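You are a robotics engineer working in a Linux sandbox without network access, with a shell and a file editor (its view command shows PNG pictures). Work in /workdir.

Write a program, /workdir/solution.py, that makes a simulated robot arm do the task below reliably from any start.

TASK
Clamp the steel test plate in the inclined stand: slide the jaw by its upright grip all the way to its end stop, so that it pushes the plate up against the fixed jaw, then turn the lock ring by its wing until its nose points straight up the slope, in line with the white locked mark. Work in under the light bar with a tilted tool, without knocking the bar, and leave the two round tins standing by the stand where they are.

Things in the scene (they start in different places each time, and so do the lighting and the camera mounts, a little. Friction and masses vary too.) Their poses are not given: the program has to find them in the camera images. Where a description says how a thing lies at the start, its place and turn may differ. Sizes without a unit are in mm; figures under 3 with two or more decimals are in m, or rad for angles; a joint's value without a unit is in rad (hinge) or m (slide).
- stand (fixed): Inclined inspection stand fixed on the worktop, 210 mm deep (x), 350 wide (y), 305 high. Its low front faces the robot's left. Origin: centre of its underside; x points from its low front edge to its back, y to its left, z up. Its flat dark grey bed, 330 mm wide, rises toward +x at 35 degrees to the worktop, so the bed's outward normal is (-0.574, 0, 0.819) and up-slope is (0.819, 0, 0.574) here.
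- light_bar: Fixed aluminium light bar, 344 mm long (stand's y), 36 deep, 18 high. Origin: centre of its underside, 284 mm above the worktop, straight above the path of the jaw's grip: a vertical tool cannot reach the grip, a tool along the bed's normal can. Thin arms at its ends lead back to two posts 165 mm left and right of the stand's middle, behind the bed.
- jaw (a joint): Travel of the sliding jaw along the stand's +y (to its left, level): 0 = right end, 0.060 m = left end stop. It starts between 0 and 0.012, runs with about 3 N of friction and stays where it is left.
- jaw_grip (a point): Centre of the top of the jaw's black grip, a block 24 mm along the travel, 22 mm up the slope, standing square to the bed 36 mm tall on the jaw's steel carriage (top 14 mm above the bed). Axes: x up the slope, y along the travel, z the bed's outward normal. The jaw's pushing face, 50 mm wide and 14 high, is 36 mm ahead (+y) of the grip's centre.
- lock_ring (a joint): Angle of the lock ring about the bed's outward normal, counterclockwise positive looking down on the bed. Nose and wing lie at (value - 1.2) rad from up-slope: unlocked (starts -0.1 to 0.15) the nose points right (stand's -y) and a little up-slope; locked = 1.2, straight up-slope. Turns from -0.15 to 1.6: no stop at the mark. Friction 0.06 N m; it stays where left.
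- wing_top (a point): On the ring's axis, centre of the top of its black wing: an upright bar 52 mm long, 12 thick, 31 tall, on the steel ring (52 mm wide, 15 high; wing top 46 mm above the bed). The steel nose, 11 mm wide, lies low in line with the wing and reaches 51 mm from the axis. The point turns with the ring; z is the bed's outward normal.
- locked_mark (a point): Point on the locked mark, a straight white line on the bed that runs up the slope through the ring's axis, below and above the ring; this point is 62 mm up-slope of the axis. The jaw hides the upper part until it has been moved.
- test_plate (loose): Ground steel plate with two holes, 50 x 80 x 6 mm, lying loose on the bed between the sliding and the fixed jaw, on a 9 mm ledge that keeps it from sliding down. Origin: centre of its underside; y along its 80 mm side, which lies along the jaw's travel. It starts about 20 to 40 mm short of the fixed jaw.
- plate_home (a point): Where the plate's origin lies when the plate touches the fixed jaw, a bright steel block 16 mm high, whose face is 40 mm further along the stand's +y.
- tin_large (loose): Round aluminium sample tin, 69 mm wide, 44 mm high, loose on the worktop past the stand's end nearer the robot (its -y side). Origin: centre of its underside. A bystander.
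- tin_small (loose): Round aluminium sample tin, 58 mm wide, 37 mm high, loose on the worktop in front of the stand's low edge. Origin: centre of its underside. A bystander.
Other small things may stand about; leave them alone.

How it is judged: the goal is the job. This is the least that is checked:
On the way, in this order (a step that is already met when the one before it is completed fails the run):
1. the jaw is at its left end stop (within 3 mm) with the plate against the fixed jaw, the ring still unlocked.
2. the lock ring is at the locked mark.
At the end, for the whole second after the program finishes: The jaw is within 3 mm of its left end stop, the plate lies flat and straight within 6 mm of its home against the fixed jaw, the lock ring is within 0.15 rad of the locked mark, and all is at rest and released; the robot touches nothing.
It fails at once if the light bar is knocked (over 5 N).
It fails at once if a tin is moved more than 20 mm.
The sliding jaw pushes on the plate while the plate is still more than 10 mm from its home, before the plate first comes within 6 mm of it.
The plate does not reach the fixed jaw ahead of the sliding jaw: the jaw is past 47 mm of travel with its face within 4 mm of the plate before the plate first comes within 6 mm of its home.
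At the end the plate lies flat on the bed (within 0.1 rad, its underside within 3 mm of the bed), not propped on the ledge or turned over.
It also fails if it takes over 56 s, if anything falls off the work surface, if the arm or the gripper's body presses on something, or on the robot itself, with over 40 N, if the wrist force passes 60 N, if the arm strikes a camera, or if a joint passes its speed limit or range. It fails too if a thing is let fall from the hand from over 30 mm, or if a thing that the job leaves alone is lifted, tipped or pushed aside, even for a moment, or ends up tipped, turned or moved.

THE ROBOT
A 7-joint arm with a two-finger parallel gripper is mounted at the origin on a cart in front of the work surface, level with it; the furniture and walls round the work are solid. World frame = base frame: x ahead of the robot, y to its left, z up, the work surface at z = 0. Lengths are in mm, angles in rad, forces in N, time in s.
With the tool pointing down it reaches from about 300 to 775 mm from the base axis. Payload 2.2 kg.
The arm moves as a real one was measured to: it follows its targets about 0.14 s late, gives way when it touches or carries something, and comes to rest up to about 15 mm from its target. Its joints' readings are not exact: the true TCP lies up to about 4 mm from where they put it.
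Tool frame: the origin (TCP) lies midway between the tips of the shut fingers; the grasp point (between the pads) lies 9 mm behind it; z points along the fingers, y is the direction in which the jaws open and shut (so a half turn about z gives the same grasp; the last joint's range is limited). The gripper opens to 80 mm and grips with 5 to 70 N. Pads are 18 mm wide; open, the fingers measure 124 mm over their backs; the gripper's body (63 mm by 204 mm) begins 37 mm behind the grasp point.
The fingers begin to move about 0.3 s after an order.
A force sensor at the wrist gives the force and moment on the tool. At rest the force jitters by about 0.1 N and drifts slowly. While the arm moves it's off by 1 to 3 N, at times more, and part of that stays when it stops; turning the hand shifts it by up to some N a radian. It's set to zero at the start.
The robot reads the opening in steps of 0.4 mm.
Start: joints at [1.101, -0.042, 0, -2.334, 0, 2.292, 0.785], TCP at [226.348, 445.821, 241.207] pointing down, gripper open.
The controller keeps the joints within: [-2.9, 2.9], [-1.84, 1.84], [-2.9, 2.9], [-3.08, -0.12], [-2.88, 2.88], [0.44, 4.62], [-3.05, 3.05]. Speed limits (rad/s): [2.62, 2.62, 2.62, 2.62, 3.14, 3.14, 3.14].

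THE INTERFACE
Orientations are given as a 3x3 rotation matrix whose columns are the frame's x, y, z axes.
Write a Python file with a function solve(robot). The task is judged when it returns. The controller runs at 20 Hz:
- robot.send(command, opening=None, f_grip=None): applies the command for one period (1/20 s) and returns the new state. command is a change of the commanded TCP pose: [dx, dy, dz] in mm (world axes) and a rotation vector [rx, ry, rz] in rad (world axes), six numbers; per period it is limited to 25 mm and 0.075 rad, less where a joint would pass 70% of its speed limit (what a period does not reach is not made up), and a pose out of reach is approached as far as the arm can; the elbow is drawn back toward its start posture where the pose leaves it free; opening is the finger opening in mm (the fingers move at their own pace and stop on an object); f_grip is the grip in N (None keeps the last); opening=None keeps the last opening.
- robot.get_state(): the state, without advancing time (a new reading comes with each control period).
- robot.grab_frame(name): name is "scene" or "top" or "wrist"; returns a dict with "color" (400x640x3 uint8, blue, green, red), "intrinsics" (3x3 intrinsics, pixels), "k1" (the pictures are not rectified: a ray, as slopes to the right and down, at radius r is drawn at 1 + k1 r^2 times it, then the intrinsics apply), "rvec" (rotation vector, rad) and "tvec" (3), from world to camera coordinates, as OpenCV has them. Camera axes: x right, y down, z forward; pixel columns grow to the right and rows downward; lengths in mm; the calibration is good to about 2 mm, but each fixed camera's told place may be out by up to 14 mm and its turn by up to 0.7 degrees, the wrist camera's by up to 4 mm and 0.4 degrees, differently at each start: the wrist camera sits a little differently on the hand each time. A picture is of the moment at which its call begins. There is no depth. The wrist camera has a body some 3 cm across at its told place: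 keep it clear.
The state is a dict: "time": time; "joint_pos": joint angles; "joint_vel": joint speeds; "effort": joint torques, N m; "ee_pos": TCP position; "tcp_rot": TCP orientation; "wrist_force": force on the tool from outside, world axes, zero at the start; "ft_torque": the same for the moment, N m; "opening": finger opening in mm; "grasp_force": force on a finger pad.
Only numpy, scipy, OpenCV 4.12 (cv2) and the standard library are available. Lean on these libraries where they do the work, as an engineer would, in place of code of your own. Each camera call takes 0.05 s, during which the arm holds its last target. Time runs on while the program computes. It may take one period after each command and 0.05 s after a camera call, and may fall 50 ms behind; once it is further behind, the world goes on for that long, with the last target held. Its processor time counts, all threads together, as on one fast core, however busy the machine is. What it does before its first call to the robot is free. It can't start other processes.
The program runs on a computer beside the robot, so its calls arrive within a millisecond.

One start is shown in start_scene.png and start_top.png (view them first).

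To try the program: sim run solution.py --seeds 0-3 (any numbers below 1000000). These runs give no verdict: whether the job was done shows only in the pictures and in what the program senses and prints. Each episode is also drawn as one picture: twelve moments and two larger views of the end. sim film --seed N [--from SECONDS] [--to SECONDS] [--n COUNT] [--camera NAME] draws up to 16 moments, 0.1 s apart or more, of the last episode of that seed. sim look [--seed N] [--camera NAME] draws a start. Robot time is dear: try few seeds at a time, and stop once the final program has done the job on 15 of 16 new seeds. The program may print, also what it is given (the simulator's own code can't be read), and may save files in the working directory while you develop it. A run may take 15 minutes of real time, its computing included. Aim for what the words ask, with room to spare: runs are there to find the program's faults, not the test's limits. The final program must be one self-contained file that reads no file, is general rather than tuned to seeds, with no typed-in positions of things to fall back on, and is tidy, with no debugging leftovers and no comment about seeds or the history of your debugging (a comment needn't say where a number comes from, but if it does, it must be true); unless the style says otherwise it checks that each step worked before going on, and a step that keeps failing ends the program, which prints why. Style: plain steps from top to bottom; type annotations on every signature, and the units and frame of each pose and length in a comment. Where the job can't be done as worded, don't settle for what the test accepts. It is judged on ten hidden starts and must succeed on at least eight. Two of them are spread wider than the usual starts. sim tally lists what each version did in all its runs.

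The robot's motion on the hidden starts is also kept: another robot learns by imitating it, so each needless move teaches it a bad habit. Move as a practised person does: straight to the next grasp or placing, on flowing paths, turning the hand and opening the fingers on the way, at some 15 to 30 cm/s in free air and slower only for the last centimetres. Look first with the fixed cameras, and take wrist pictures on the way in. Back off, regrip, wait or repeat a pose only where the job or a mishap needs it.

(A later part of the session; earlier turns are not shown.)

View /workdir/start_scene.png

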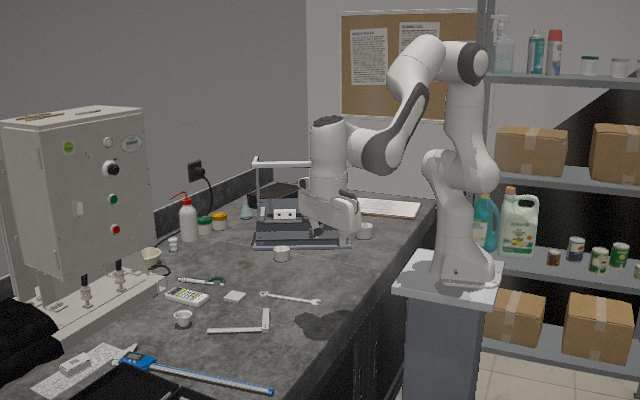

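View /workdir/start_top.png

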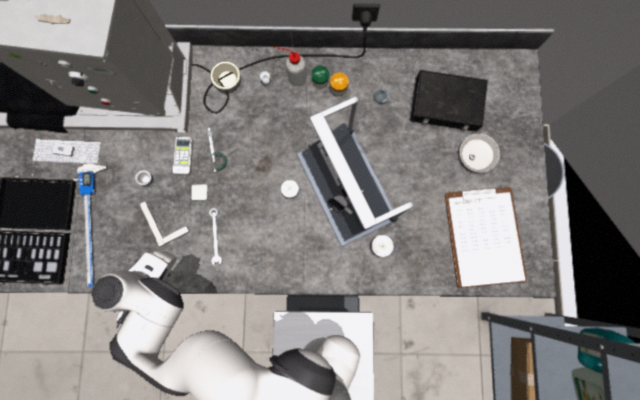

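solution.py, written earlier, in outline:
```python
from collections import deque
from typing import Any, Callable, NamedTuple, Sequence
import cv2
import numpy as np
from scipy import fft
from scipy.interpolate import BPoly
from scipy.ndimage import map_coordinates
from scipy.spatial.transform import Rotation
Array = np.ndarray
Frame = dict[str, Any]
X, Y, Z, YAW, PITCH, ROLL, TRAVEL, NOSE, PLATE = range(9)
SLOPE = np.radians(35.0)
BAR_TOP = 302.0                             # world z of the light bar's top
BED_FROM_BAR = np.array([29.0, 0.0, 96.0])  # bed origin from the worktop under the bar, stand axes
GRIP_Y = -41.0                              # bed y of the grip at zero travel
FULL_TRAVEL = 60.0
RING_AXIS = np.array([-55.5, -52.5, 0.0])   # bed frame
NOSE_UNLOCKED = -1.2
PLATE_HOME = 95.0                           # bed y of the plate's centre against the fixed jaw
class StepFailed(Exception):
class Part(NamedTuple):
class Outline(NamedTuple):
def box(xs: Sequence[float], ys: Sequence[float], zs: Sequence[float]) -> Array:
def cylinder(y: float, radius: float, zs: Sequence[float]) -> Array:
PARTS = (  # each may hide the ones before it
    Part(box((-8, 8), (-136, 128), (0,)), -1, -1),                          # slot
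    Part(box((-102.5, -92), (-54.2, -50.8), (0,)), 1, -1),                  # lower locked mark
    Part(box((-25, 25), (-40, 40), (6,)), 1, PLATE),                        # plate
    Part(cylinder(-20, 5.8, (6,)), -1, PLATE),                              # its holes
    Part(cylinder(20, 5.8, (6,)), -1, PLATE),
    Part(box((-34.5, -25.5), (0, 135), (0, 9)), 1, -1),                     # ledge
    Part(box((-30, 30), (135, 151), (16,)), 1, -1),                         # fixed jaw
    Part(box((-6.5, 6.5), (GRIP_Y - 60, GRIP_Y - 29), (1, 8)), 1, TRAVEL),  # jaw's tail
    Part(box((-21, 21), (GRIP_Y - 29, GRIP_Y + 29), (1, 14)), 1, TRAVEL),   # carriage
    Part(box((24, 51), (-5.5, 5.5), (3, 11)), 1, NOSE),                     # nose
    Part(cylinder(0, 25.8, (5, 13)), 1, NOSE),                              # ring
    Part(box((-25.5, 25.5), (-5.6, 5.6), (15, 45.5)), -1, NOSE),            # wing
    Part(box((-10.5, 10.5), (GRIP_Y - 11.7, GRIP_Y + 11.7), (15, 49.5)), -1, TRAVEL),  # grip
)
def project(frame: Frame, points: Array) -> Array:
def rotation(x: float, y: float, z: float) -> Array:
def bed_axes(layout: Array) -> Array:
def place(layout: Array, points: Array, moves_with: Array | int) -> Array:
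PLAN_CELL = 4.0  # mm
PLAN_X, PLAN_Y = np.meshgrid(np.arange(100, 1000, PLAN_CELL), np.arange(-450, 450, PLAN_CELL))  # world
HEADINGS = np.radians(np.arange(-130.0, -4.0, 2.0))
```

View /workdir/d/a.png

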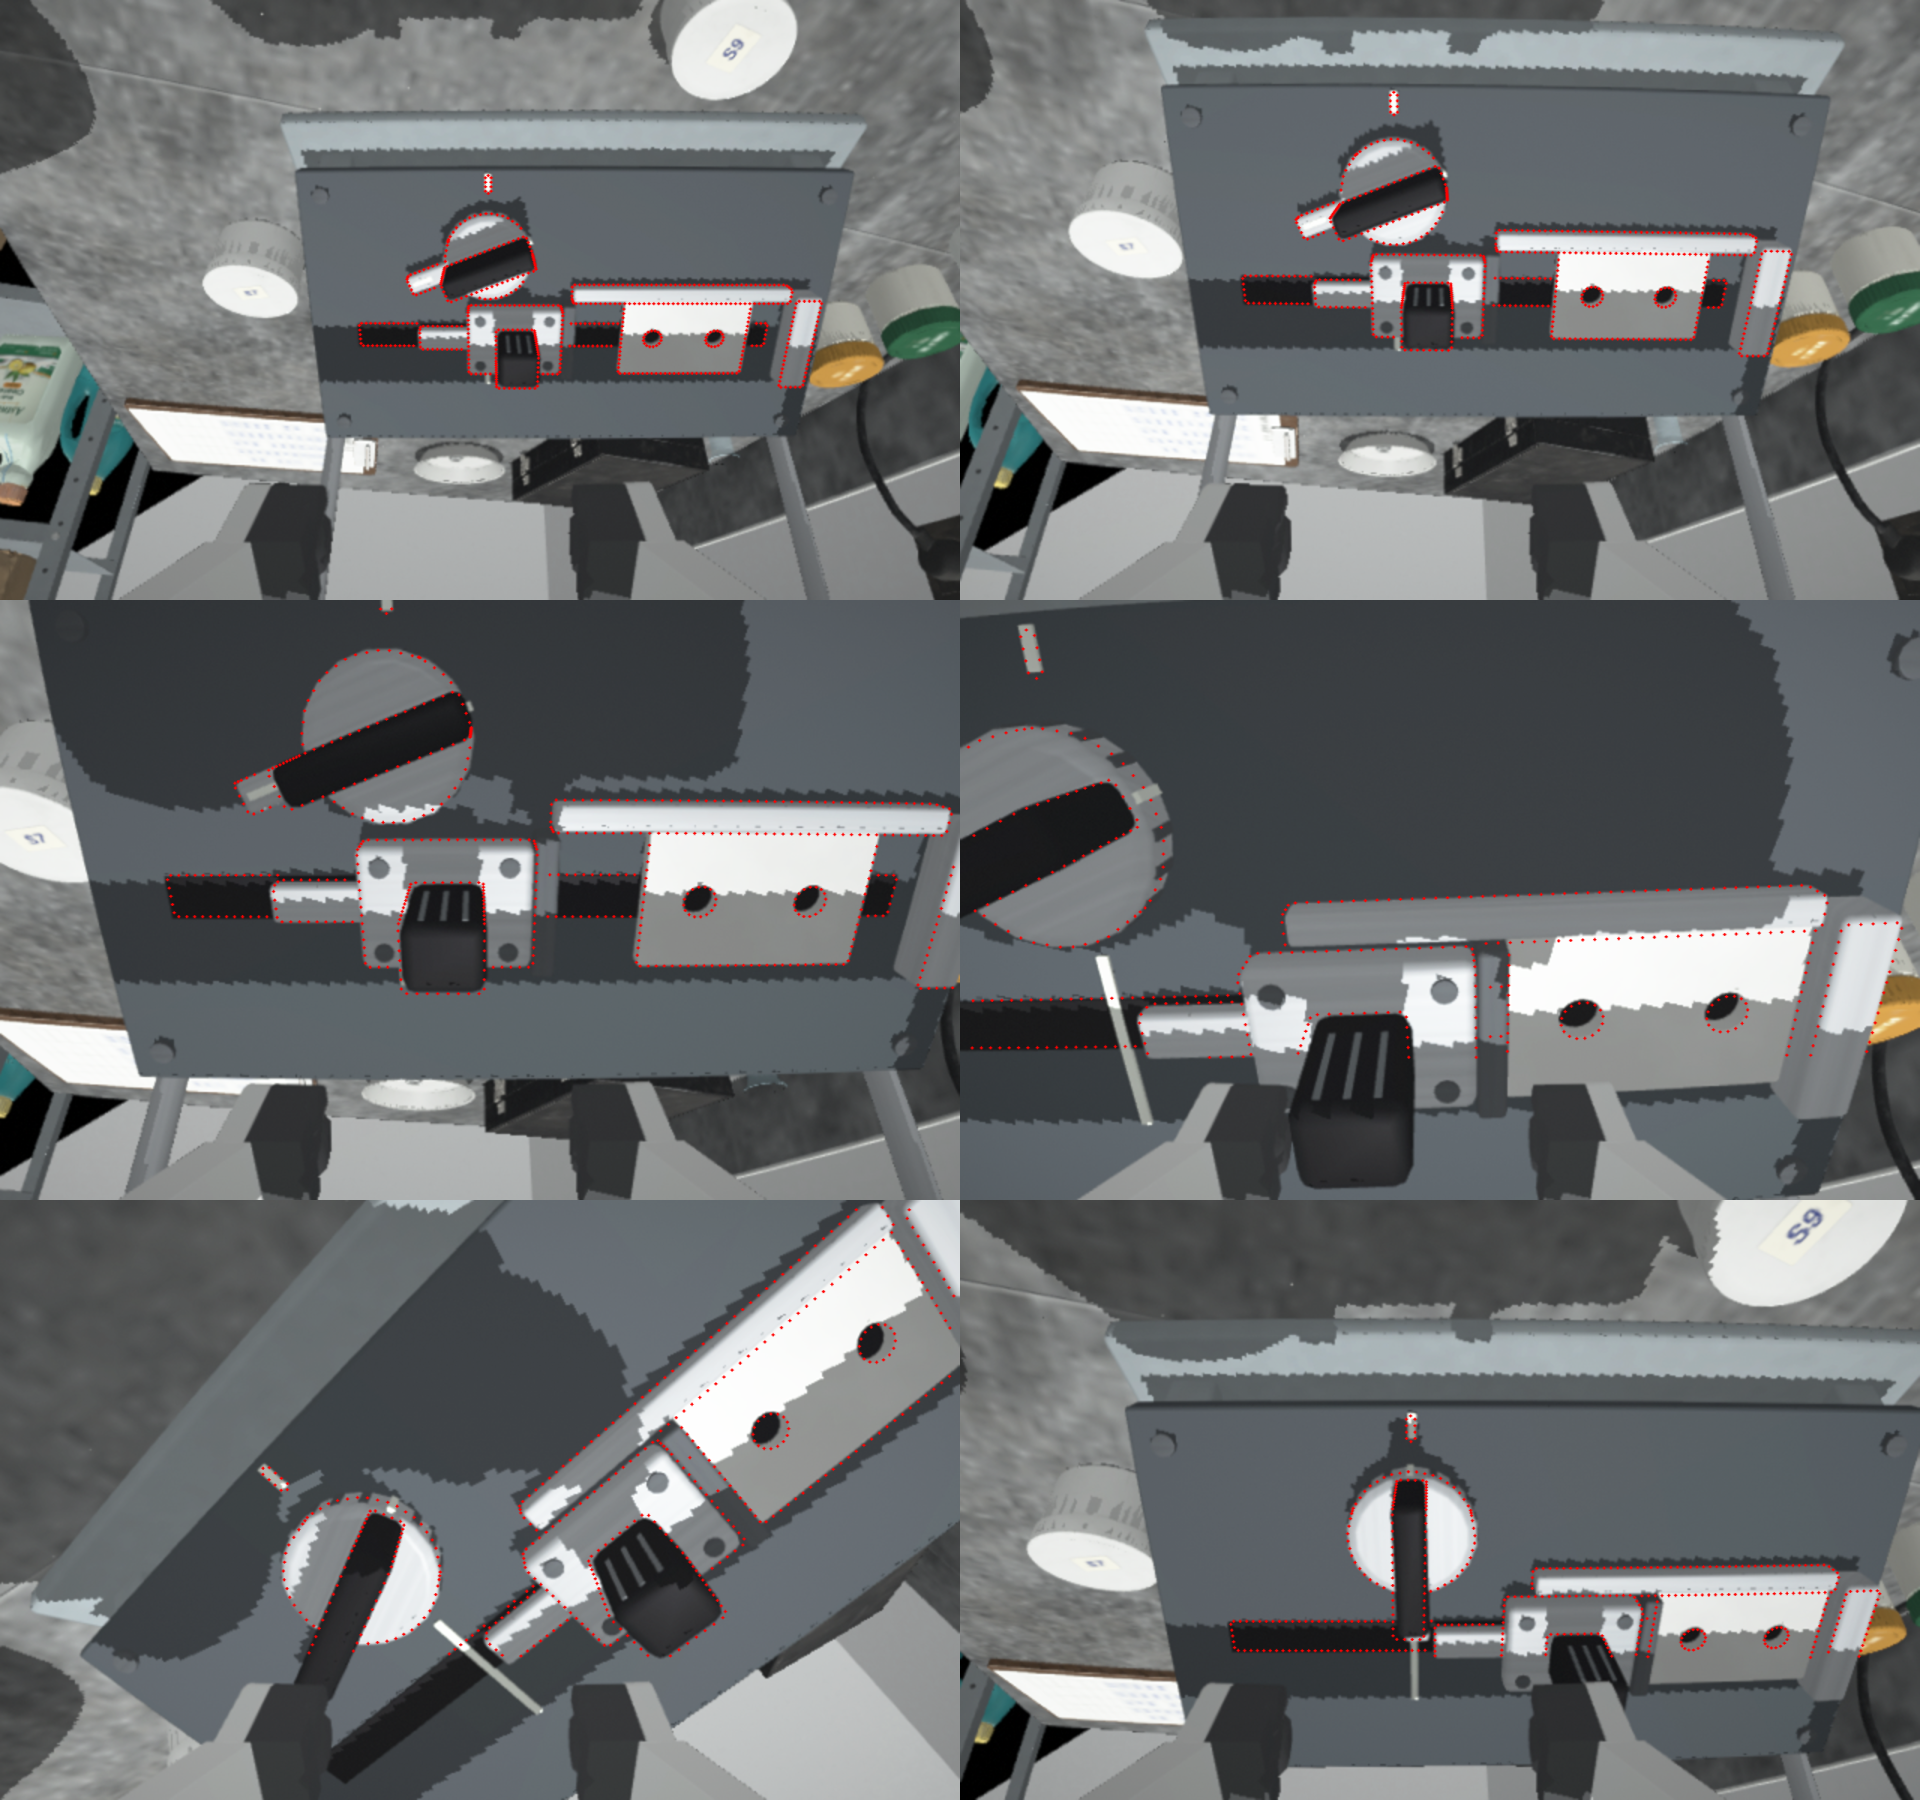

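```bash
cd /workdir; cat > idn.py <<'E'
import pickle,numpy as np
from scipy.spatial.transform import Rotation as Rot
from scipy.optimize import least_squares
np.set_printoptions(precision=3,suppress=True,linewidth=160)
# Franka kinematics, to look at the response joint by joint
DH=[(0,333,0),(0,0,-np.pi/2),(0,316,np.pi/2),(82.5,0,np.pi/2),(-82.5,384,-np.pi/2),(0,0,np.pi/2),(88,0,np.pi/2)]
def fk(q,tool=210.4):
    T=np.eye(4);Z=[];O=[]
    for (a,d,al),t in zip(DH,q):
        ca,sa,c,s=np.cos(al),np.sin(al),np.cos(t),np.sin(t)
        T=T@np.array([[c,-s,0,a],[s*ca,c*ca,-sa,-d*sa],[s*sa,c*sa,ca,d*ca],[0,0,0,1]]);Z.append(T[:3,2]);O.append(T[:3,3])
    p=T[:3,3]+tool*T[:3,2]
    return p,np.array([np.r_[np.cross(z,p-o),z] for z,o in zip(Z,O)]).T,O
def simx(u,p):
    w,z,f,dl=p;x=u[0];v=0;out=[];h=.005
    U=np.interp(np.arange(len(u)*10)*h-dl+.05,np.arange(len(u))*.05+.05,u)
    for i,c in enumerate(U):
        a=w*w*(c-x)-2*z*w*v; v+=h*a; v=np.sign(v)*max(0,abs(v)-h*w*w*f); x+=h*v
        if i%10==9: out.append(x)
    return np.array(out)
if __name__=='__main__':
  for k in (0,1):
    t,b,l,fr=pickle.load(open(f'd/e{k}.pkl','rb'))
    print(fk(l[50][2]['joint_pos'])[0],l[50][2]['ee_pos'])
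    B=Rot.from_euler('z',b[2])*Rot.from_euler('y',-np.radians(35))
    P=B.inv().apply(np.array([x[0] for x in l]));M=B.inv().apply(np.array([x[2]['ee_pos'] for x in l]))
    for a in range(3):
        r=least_squares(lambda p:simx(P[:,a],p[:4])+p[4]-M[:,a],[12,.8,3,.03,0],diff_step=1e-2,x_scale=[3,.2,1,.02,1]);print(a,r.x,r.fun.std())
E
python3 idn.py; python3 - <<'E'
import pickle,cProfile,pstats
from solution import *
G=pickle.load(open('d/r0.pkl','rb'));L=find_stand(G['frames'][0])
p=cProfile.Profile();p.enable()
for i in range(10): L2=locate_bed(G['frames'][1],L); measure(G['frames'][2],L2,TRAVEL,NOSE,PLATE)
p.disable();pstats.Stats(p).sort_stats('cumtime').print_stats(18)
E
```

```text
[560.117 220.302 262.484] [561.445 215.625 255.15 ]
0 [ 6.57   0.627  3.787 -0.049 -2.038] 1.4962616761698135
1 [ 5.617  0.604  6.691 -0.026 -0.295] 1.5588787435654523
2 [10.23   0.444 -0.18   0.101 -2.612] 2.0382882477836617
[461.622 114.696 261.157] [464.777 110.87  253.888]
0 [10.069  0.41  -0.198  0.108 -2.264] 1.24438704421897
1 [10.565  0.749  5.974  0.071 -0.314] 1.3355864396725436
2 [ 7.076  0.479  1.36   0.04  -4.776] 3.7342205905568884
         304841 function calls (304321 primitive calls) in 1.695 seconds

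   Ordered by: cumulative time
   List reduced from 142 to 18 due to restriction <18>

   ncalls  tottime  percall  cumtime  percall filename:lineno(function)
       10    0.000    0.000    0.873    0.087 /workdir/solution.py:264(locate_bed)
       10    0.001    0.000    0.822    0.082 /workdir/solution.py:272(measure)
       40    0.134    0.003    0.806    0.020 /workdir/solution.py:157(visible_outline)
       20    0.036    0.002    0.742    0.037 /workdir/solution.py:232(fit_outline)
     2200    0.105    0.000    0.567    0.000 /workdir/solution.py:112(place)
       10    0.038    0.004    0.537    0.054 /workdir/solution.py:196(search_position)
    10380    0.024    0.000    0.474    0.000 /workdir/solution.py:102(rotation)
    10380    0.426    0.000    0.426    0.000 {Rodrigues}
     1580    0.236    0.000    0.419    0.000 /workdir/solution.py:93(project)
     2200    0.036    0.000    0.327    0.000 /workdir/solution.py:107(bed_axes)
       30    0.009    0.000    0.186    0.006 /workdir/solution.py:215(search_entry)
       30    0.008    0.000    0.079    0.003 /workdir/solution.py:182(edge_map)
       90    0.025    0.000    0.077    0.001 /workdir/solution.py:190(edge_strength)
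     2380    0.074    0.000    0.074    0.000 {method 'reduce' of 'numpy.ufunc' objects}
       90    0.046    0.001    0.046    0.001 {remap}
```

```bash
cd /workdir; cat > tune.py <<'E'
import numpy as np
from scipy.optimize import minimize
np.set_printoptions(precision=2,suppress=True,linewidth=160)
Ms=np.array([(6.5,.7,4,.02),(10,.75,6,.05),(7,.55,3,.03),(10,.5,3,.07),(14,.8,3,.06),(6,.6,6,.0)])
def traj(L,vm):
    r=[0];v=0
    while r[-1]<L:
        left=L-r[-1];v=min(v+25,vm,np.sqrt(500*left+324),18+3.5*left);r.append(min(L,r[-1]+v*.05))
    return np.r_[r,[L]*14]
t=np.linspace(0,1,45);R=[traj(300,250),traj(55,80),np.r_[50*np.sin(np.pi*(3*t*t-2*t**3)),[0]*14]]
def sim(r,g,n):
    kp,ki,kd=g;w,z,f,dl=Ms.T;x=np.zeros(len(w));v=x*0;I=x*0;ep=x*0;U=[x*0,x*0];E=[];X=[]
    for i in range(len(r)):
        ref=np.mean([r[max(0,i-j)] for j in range(n[0],n[1]+1)]);e=ref-x;I=I+ki*e
        U.append(r[i]+kp*e+I+kd*(e-ep));ep=e;E.append(e);X.append(x)
        for s in range(10):
            tt=(s+1)*.005-dl; c=np.where(tt>0,U[-2]+(U[-1]-U[-2])*tt/.05,U[-3]+(U[-2]-U[-3])*np.maximum(1+tt/.05,0))
            v=v+.005*(w*w*(c-x)-2*z*w*v);v=np.sign(v)*np.maximum(0,abs(v)-.005*w*w*f);x=x+.005*v
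    return np.array(E),np.array(X)
def cost(g,n): return sum((sim(r,g,n)[0]**2).mean()+3*(sim(r,g,n)[0][-18:]**2).mean() for r in R)
for n in ((3,3),(4,4),(1,7),(2,6),(1,8),(2,7)):
    for g in ((0,.15,0),(.5,.1,0),(.6,.12,1),(1,.15,2),(1,.2,3),(1.5,.25,4)):
        print(n,g,round(cost(g,n),1),np.array([abs(sim(r,g,n)[0]).max() for r in R]),'overshoot',np.array([(sim(r,g,n)[1]-r[-1]).max() for r in R[:2]]))
E
python3 tune.py
```

```text
(3, 3) (0, 0.15, 0) 742.0 [28.84 13.61 18.95] overshoot [12.24 13.08]
(3, 3) (0.5, 0.1, 0) 361.7 [24.78 12.09 14.37] overshoot [11.39  6.03]
(3, 3) (0.6, 0.12, 1) 297.8 [21.44 10.65 13.05] overshoot [10.44  5.1 ]
(3, 3) (1, 0.15, 2) 194.0 [16.63  9.01 10.37] overshoot [7.77 6.13]
(3, 3) (1, 0.2, 3) 959.4 [57.86  9.79  9.82] overshoot [46.46  9.64]
(3, 3) (1.5, 0.25, 4) 5893231.6 [6164.12  170.68 5760.46] overshoot [3652.28   96.9 ]
(4, 4) (0, 0.15, 0) 310.2 [19.92 10.55 14.79] overshoot [6.38 9.35]
(4, 4) (0.5, 0.1, 0) 124.8 [17.14  9.49 11.54] overshoot [7.05 4.1 ]
(4, 4) (0.6, 0.12, 1) 101.2 [14.83  8.35 10.44] overshoot [6.44 3.47]
(4, 4) (1, 0.15, 2) 71.0 [11.44  7.2   8.34] overshoot [4.81 3.64]
(4, 4) (1, 0.2, 3) 365.7 [32.78  8.85  7.87] overshoot [32.78  8.32]
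(4, 4) (1.5, 0.25, 4) 2163173.4 [3619.84  111.62 3138.93] overshoot [1939.91   61.27]
(1, 7) (0, 0.15, 0) 278.4 [18.62  9.83 14.06] overshoot [4.36 8.57]
(1, 7) (0.5, 0.1, 0) 107.6 [16.1   8.66 11.15] overshoot [6.11 3.46]
(1, 7) (0.6, 0.12, 1) 85.5 [13.89  7.48 10.09] overshoot [5.57 2.91]
(1, 7) (1, 0.15, 2) 54.3 [10.79  6.    8.12] overshoot [4.07 1.96]
(1, 7) (1, 0.2, 3) 232.0 [29.46  5.36  7.7 ] overshoot [24.28  3.89]
(1, 7) (1.5, 0.25, 4) 2645253.9 [5475.13  100.32 3039.52] overshoot [5475.13   82.4 ]
(2, 6) (0, 0.15, 0) 290.8 [19.04 10.18 14.36] overshoot [5.36 8.95]
(2, 6) (0.5, 0.1, 0) 114.8 [16.42  9.06 11.34] overshoot [6.58 3.77]
(2, 6) (0.6, 0.12, 1) 91.9 [14.1   7.91 10.26] overshoot [6.02 3.17]
(2, 6) (1, 0.15, 2) 59.1 [10.91  6.54  8.23] overshoot [4.44 2.23]
(2, 6) (1, 0.2, 3) 221.5 [23.95  5.92  7.79] overshoot [23.95  3.89]
(2, 6) (1.5, 0.25, 4) 1635384.7 [3233.24   62.39 2886.88] overshoot [3233.24   39.61]
(1, 8) (0, 0.15, 0) 163.0 [14.27  8.1  11.84] overshoot [1.4  6.47]
(1, 8) (0.5, 0.1, 0) 55.2 [12.35  7.03  9.58] overshoot [3.75 2.29]
(1, 8) (0.6, 0.12, 1) 42.5 [10.63  6.06  8.7 ] overshoot [3.39 1.92]
(1, 8) (1, 0.15, 2) 26.8 [8.29 4.78 7.02] overshoot [2.42 1.21]
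(1, 8) (1, 0.2, 3) 215.7 [32.14  4.78  6.64] overshoot [24.98  3.53]
(1, 8) (1.5, 0.25, 4) 2741337.3 [5683.45  106.2  2961.7 ] overshoot [5683.45   86.79]
(2, 7) (0, 0.15, 0) 164.7 [14.41  8.47 12.26] overshoot [2.52 6.88]
(2, 7) (0.5, 0.1, 0) 57.1 [12.42  7.43  9.84] overshoot [4.28 2.65]
(2, 7) (0.6, 0.12, 1) 44.4 [10.66  6.52  8.86] overshoot [3.9  2.23]
(2, 7) (1, 0.15, 2) 28.1 [8.28 5.24 7.12] overshoot [2.85 1.51]
(2, 7) (1, 0.2, 3) 146.4 [22.29  4.74  6.71] overshoot [18.79  2.47]
(2, 7) (1.5, 0.25, 4) 1568536.0 [3768.29   66.78 2639.25] overshoot [3768.29   40.12]
```

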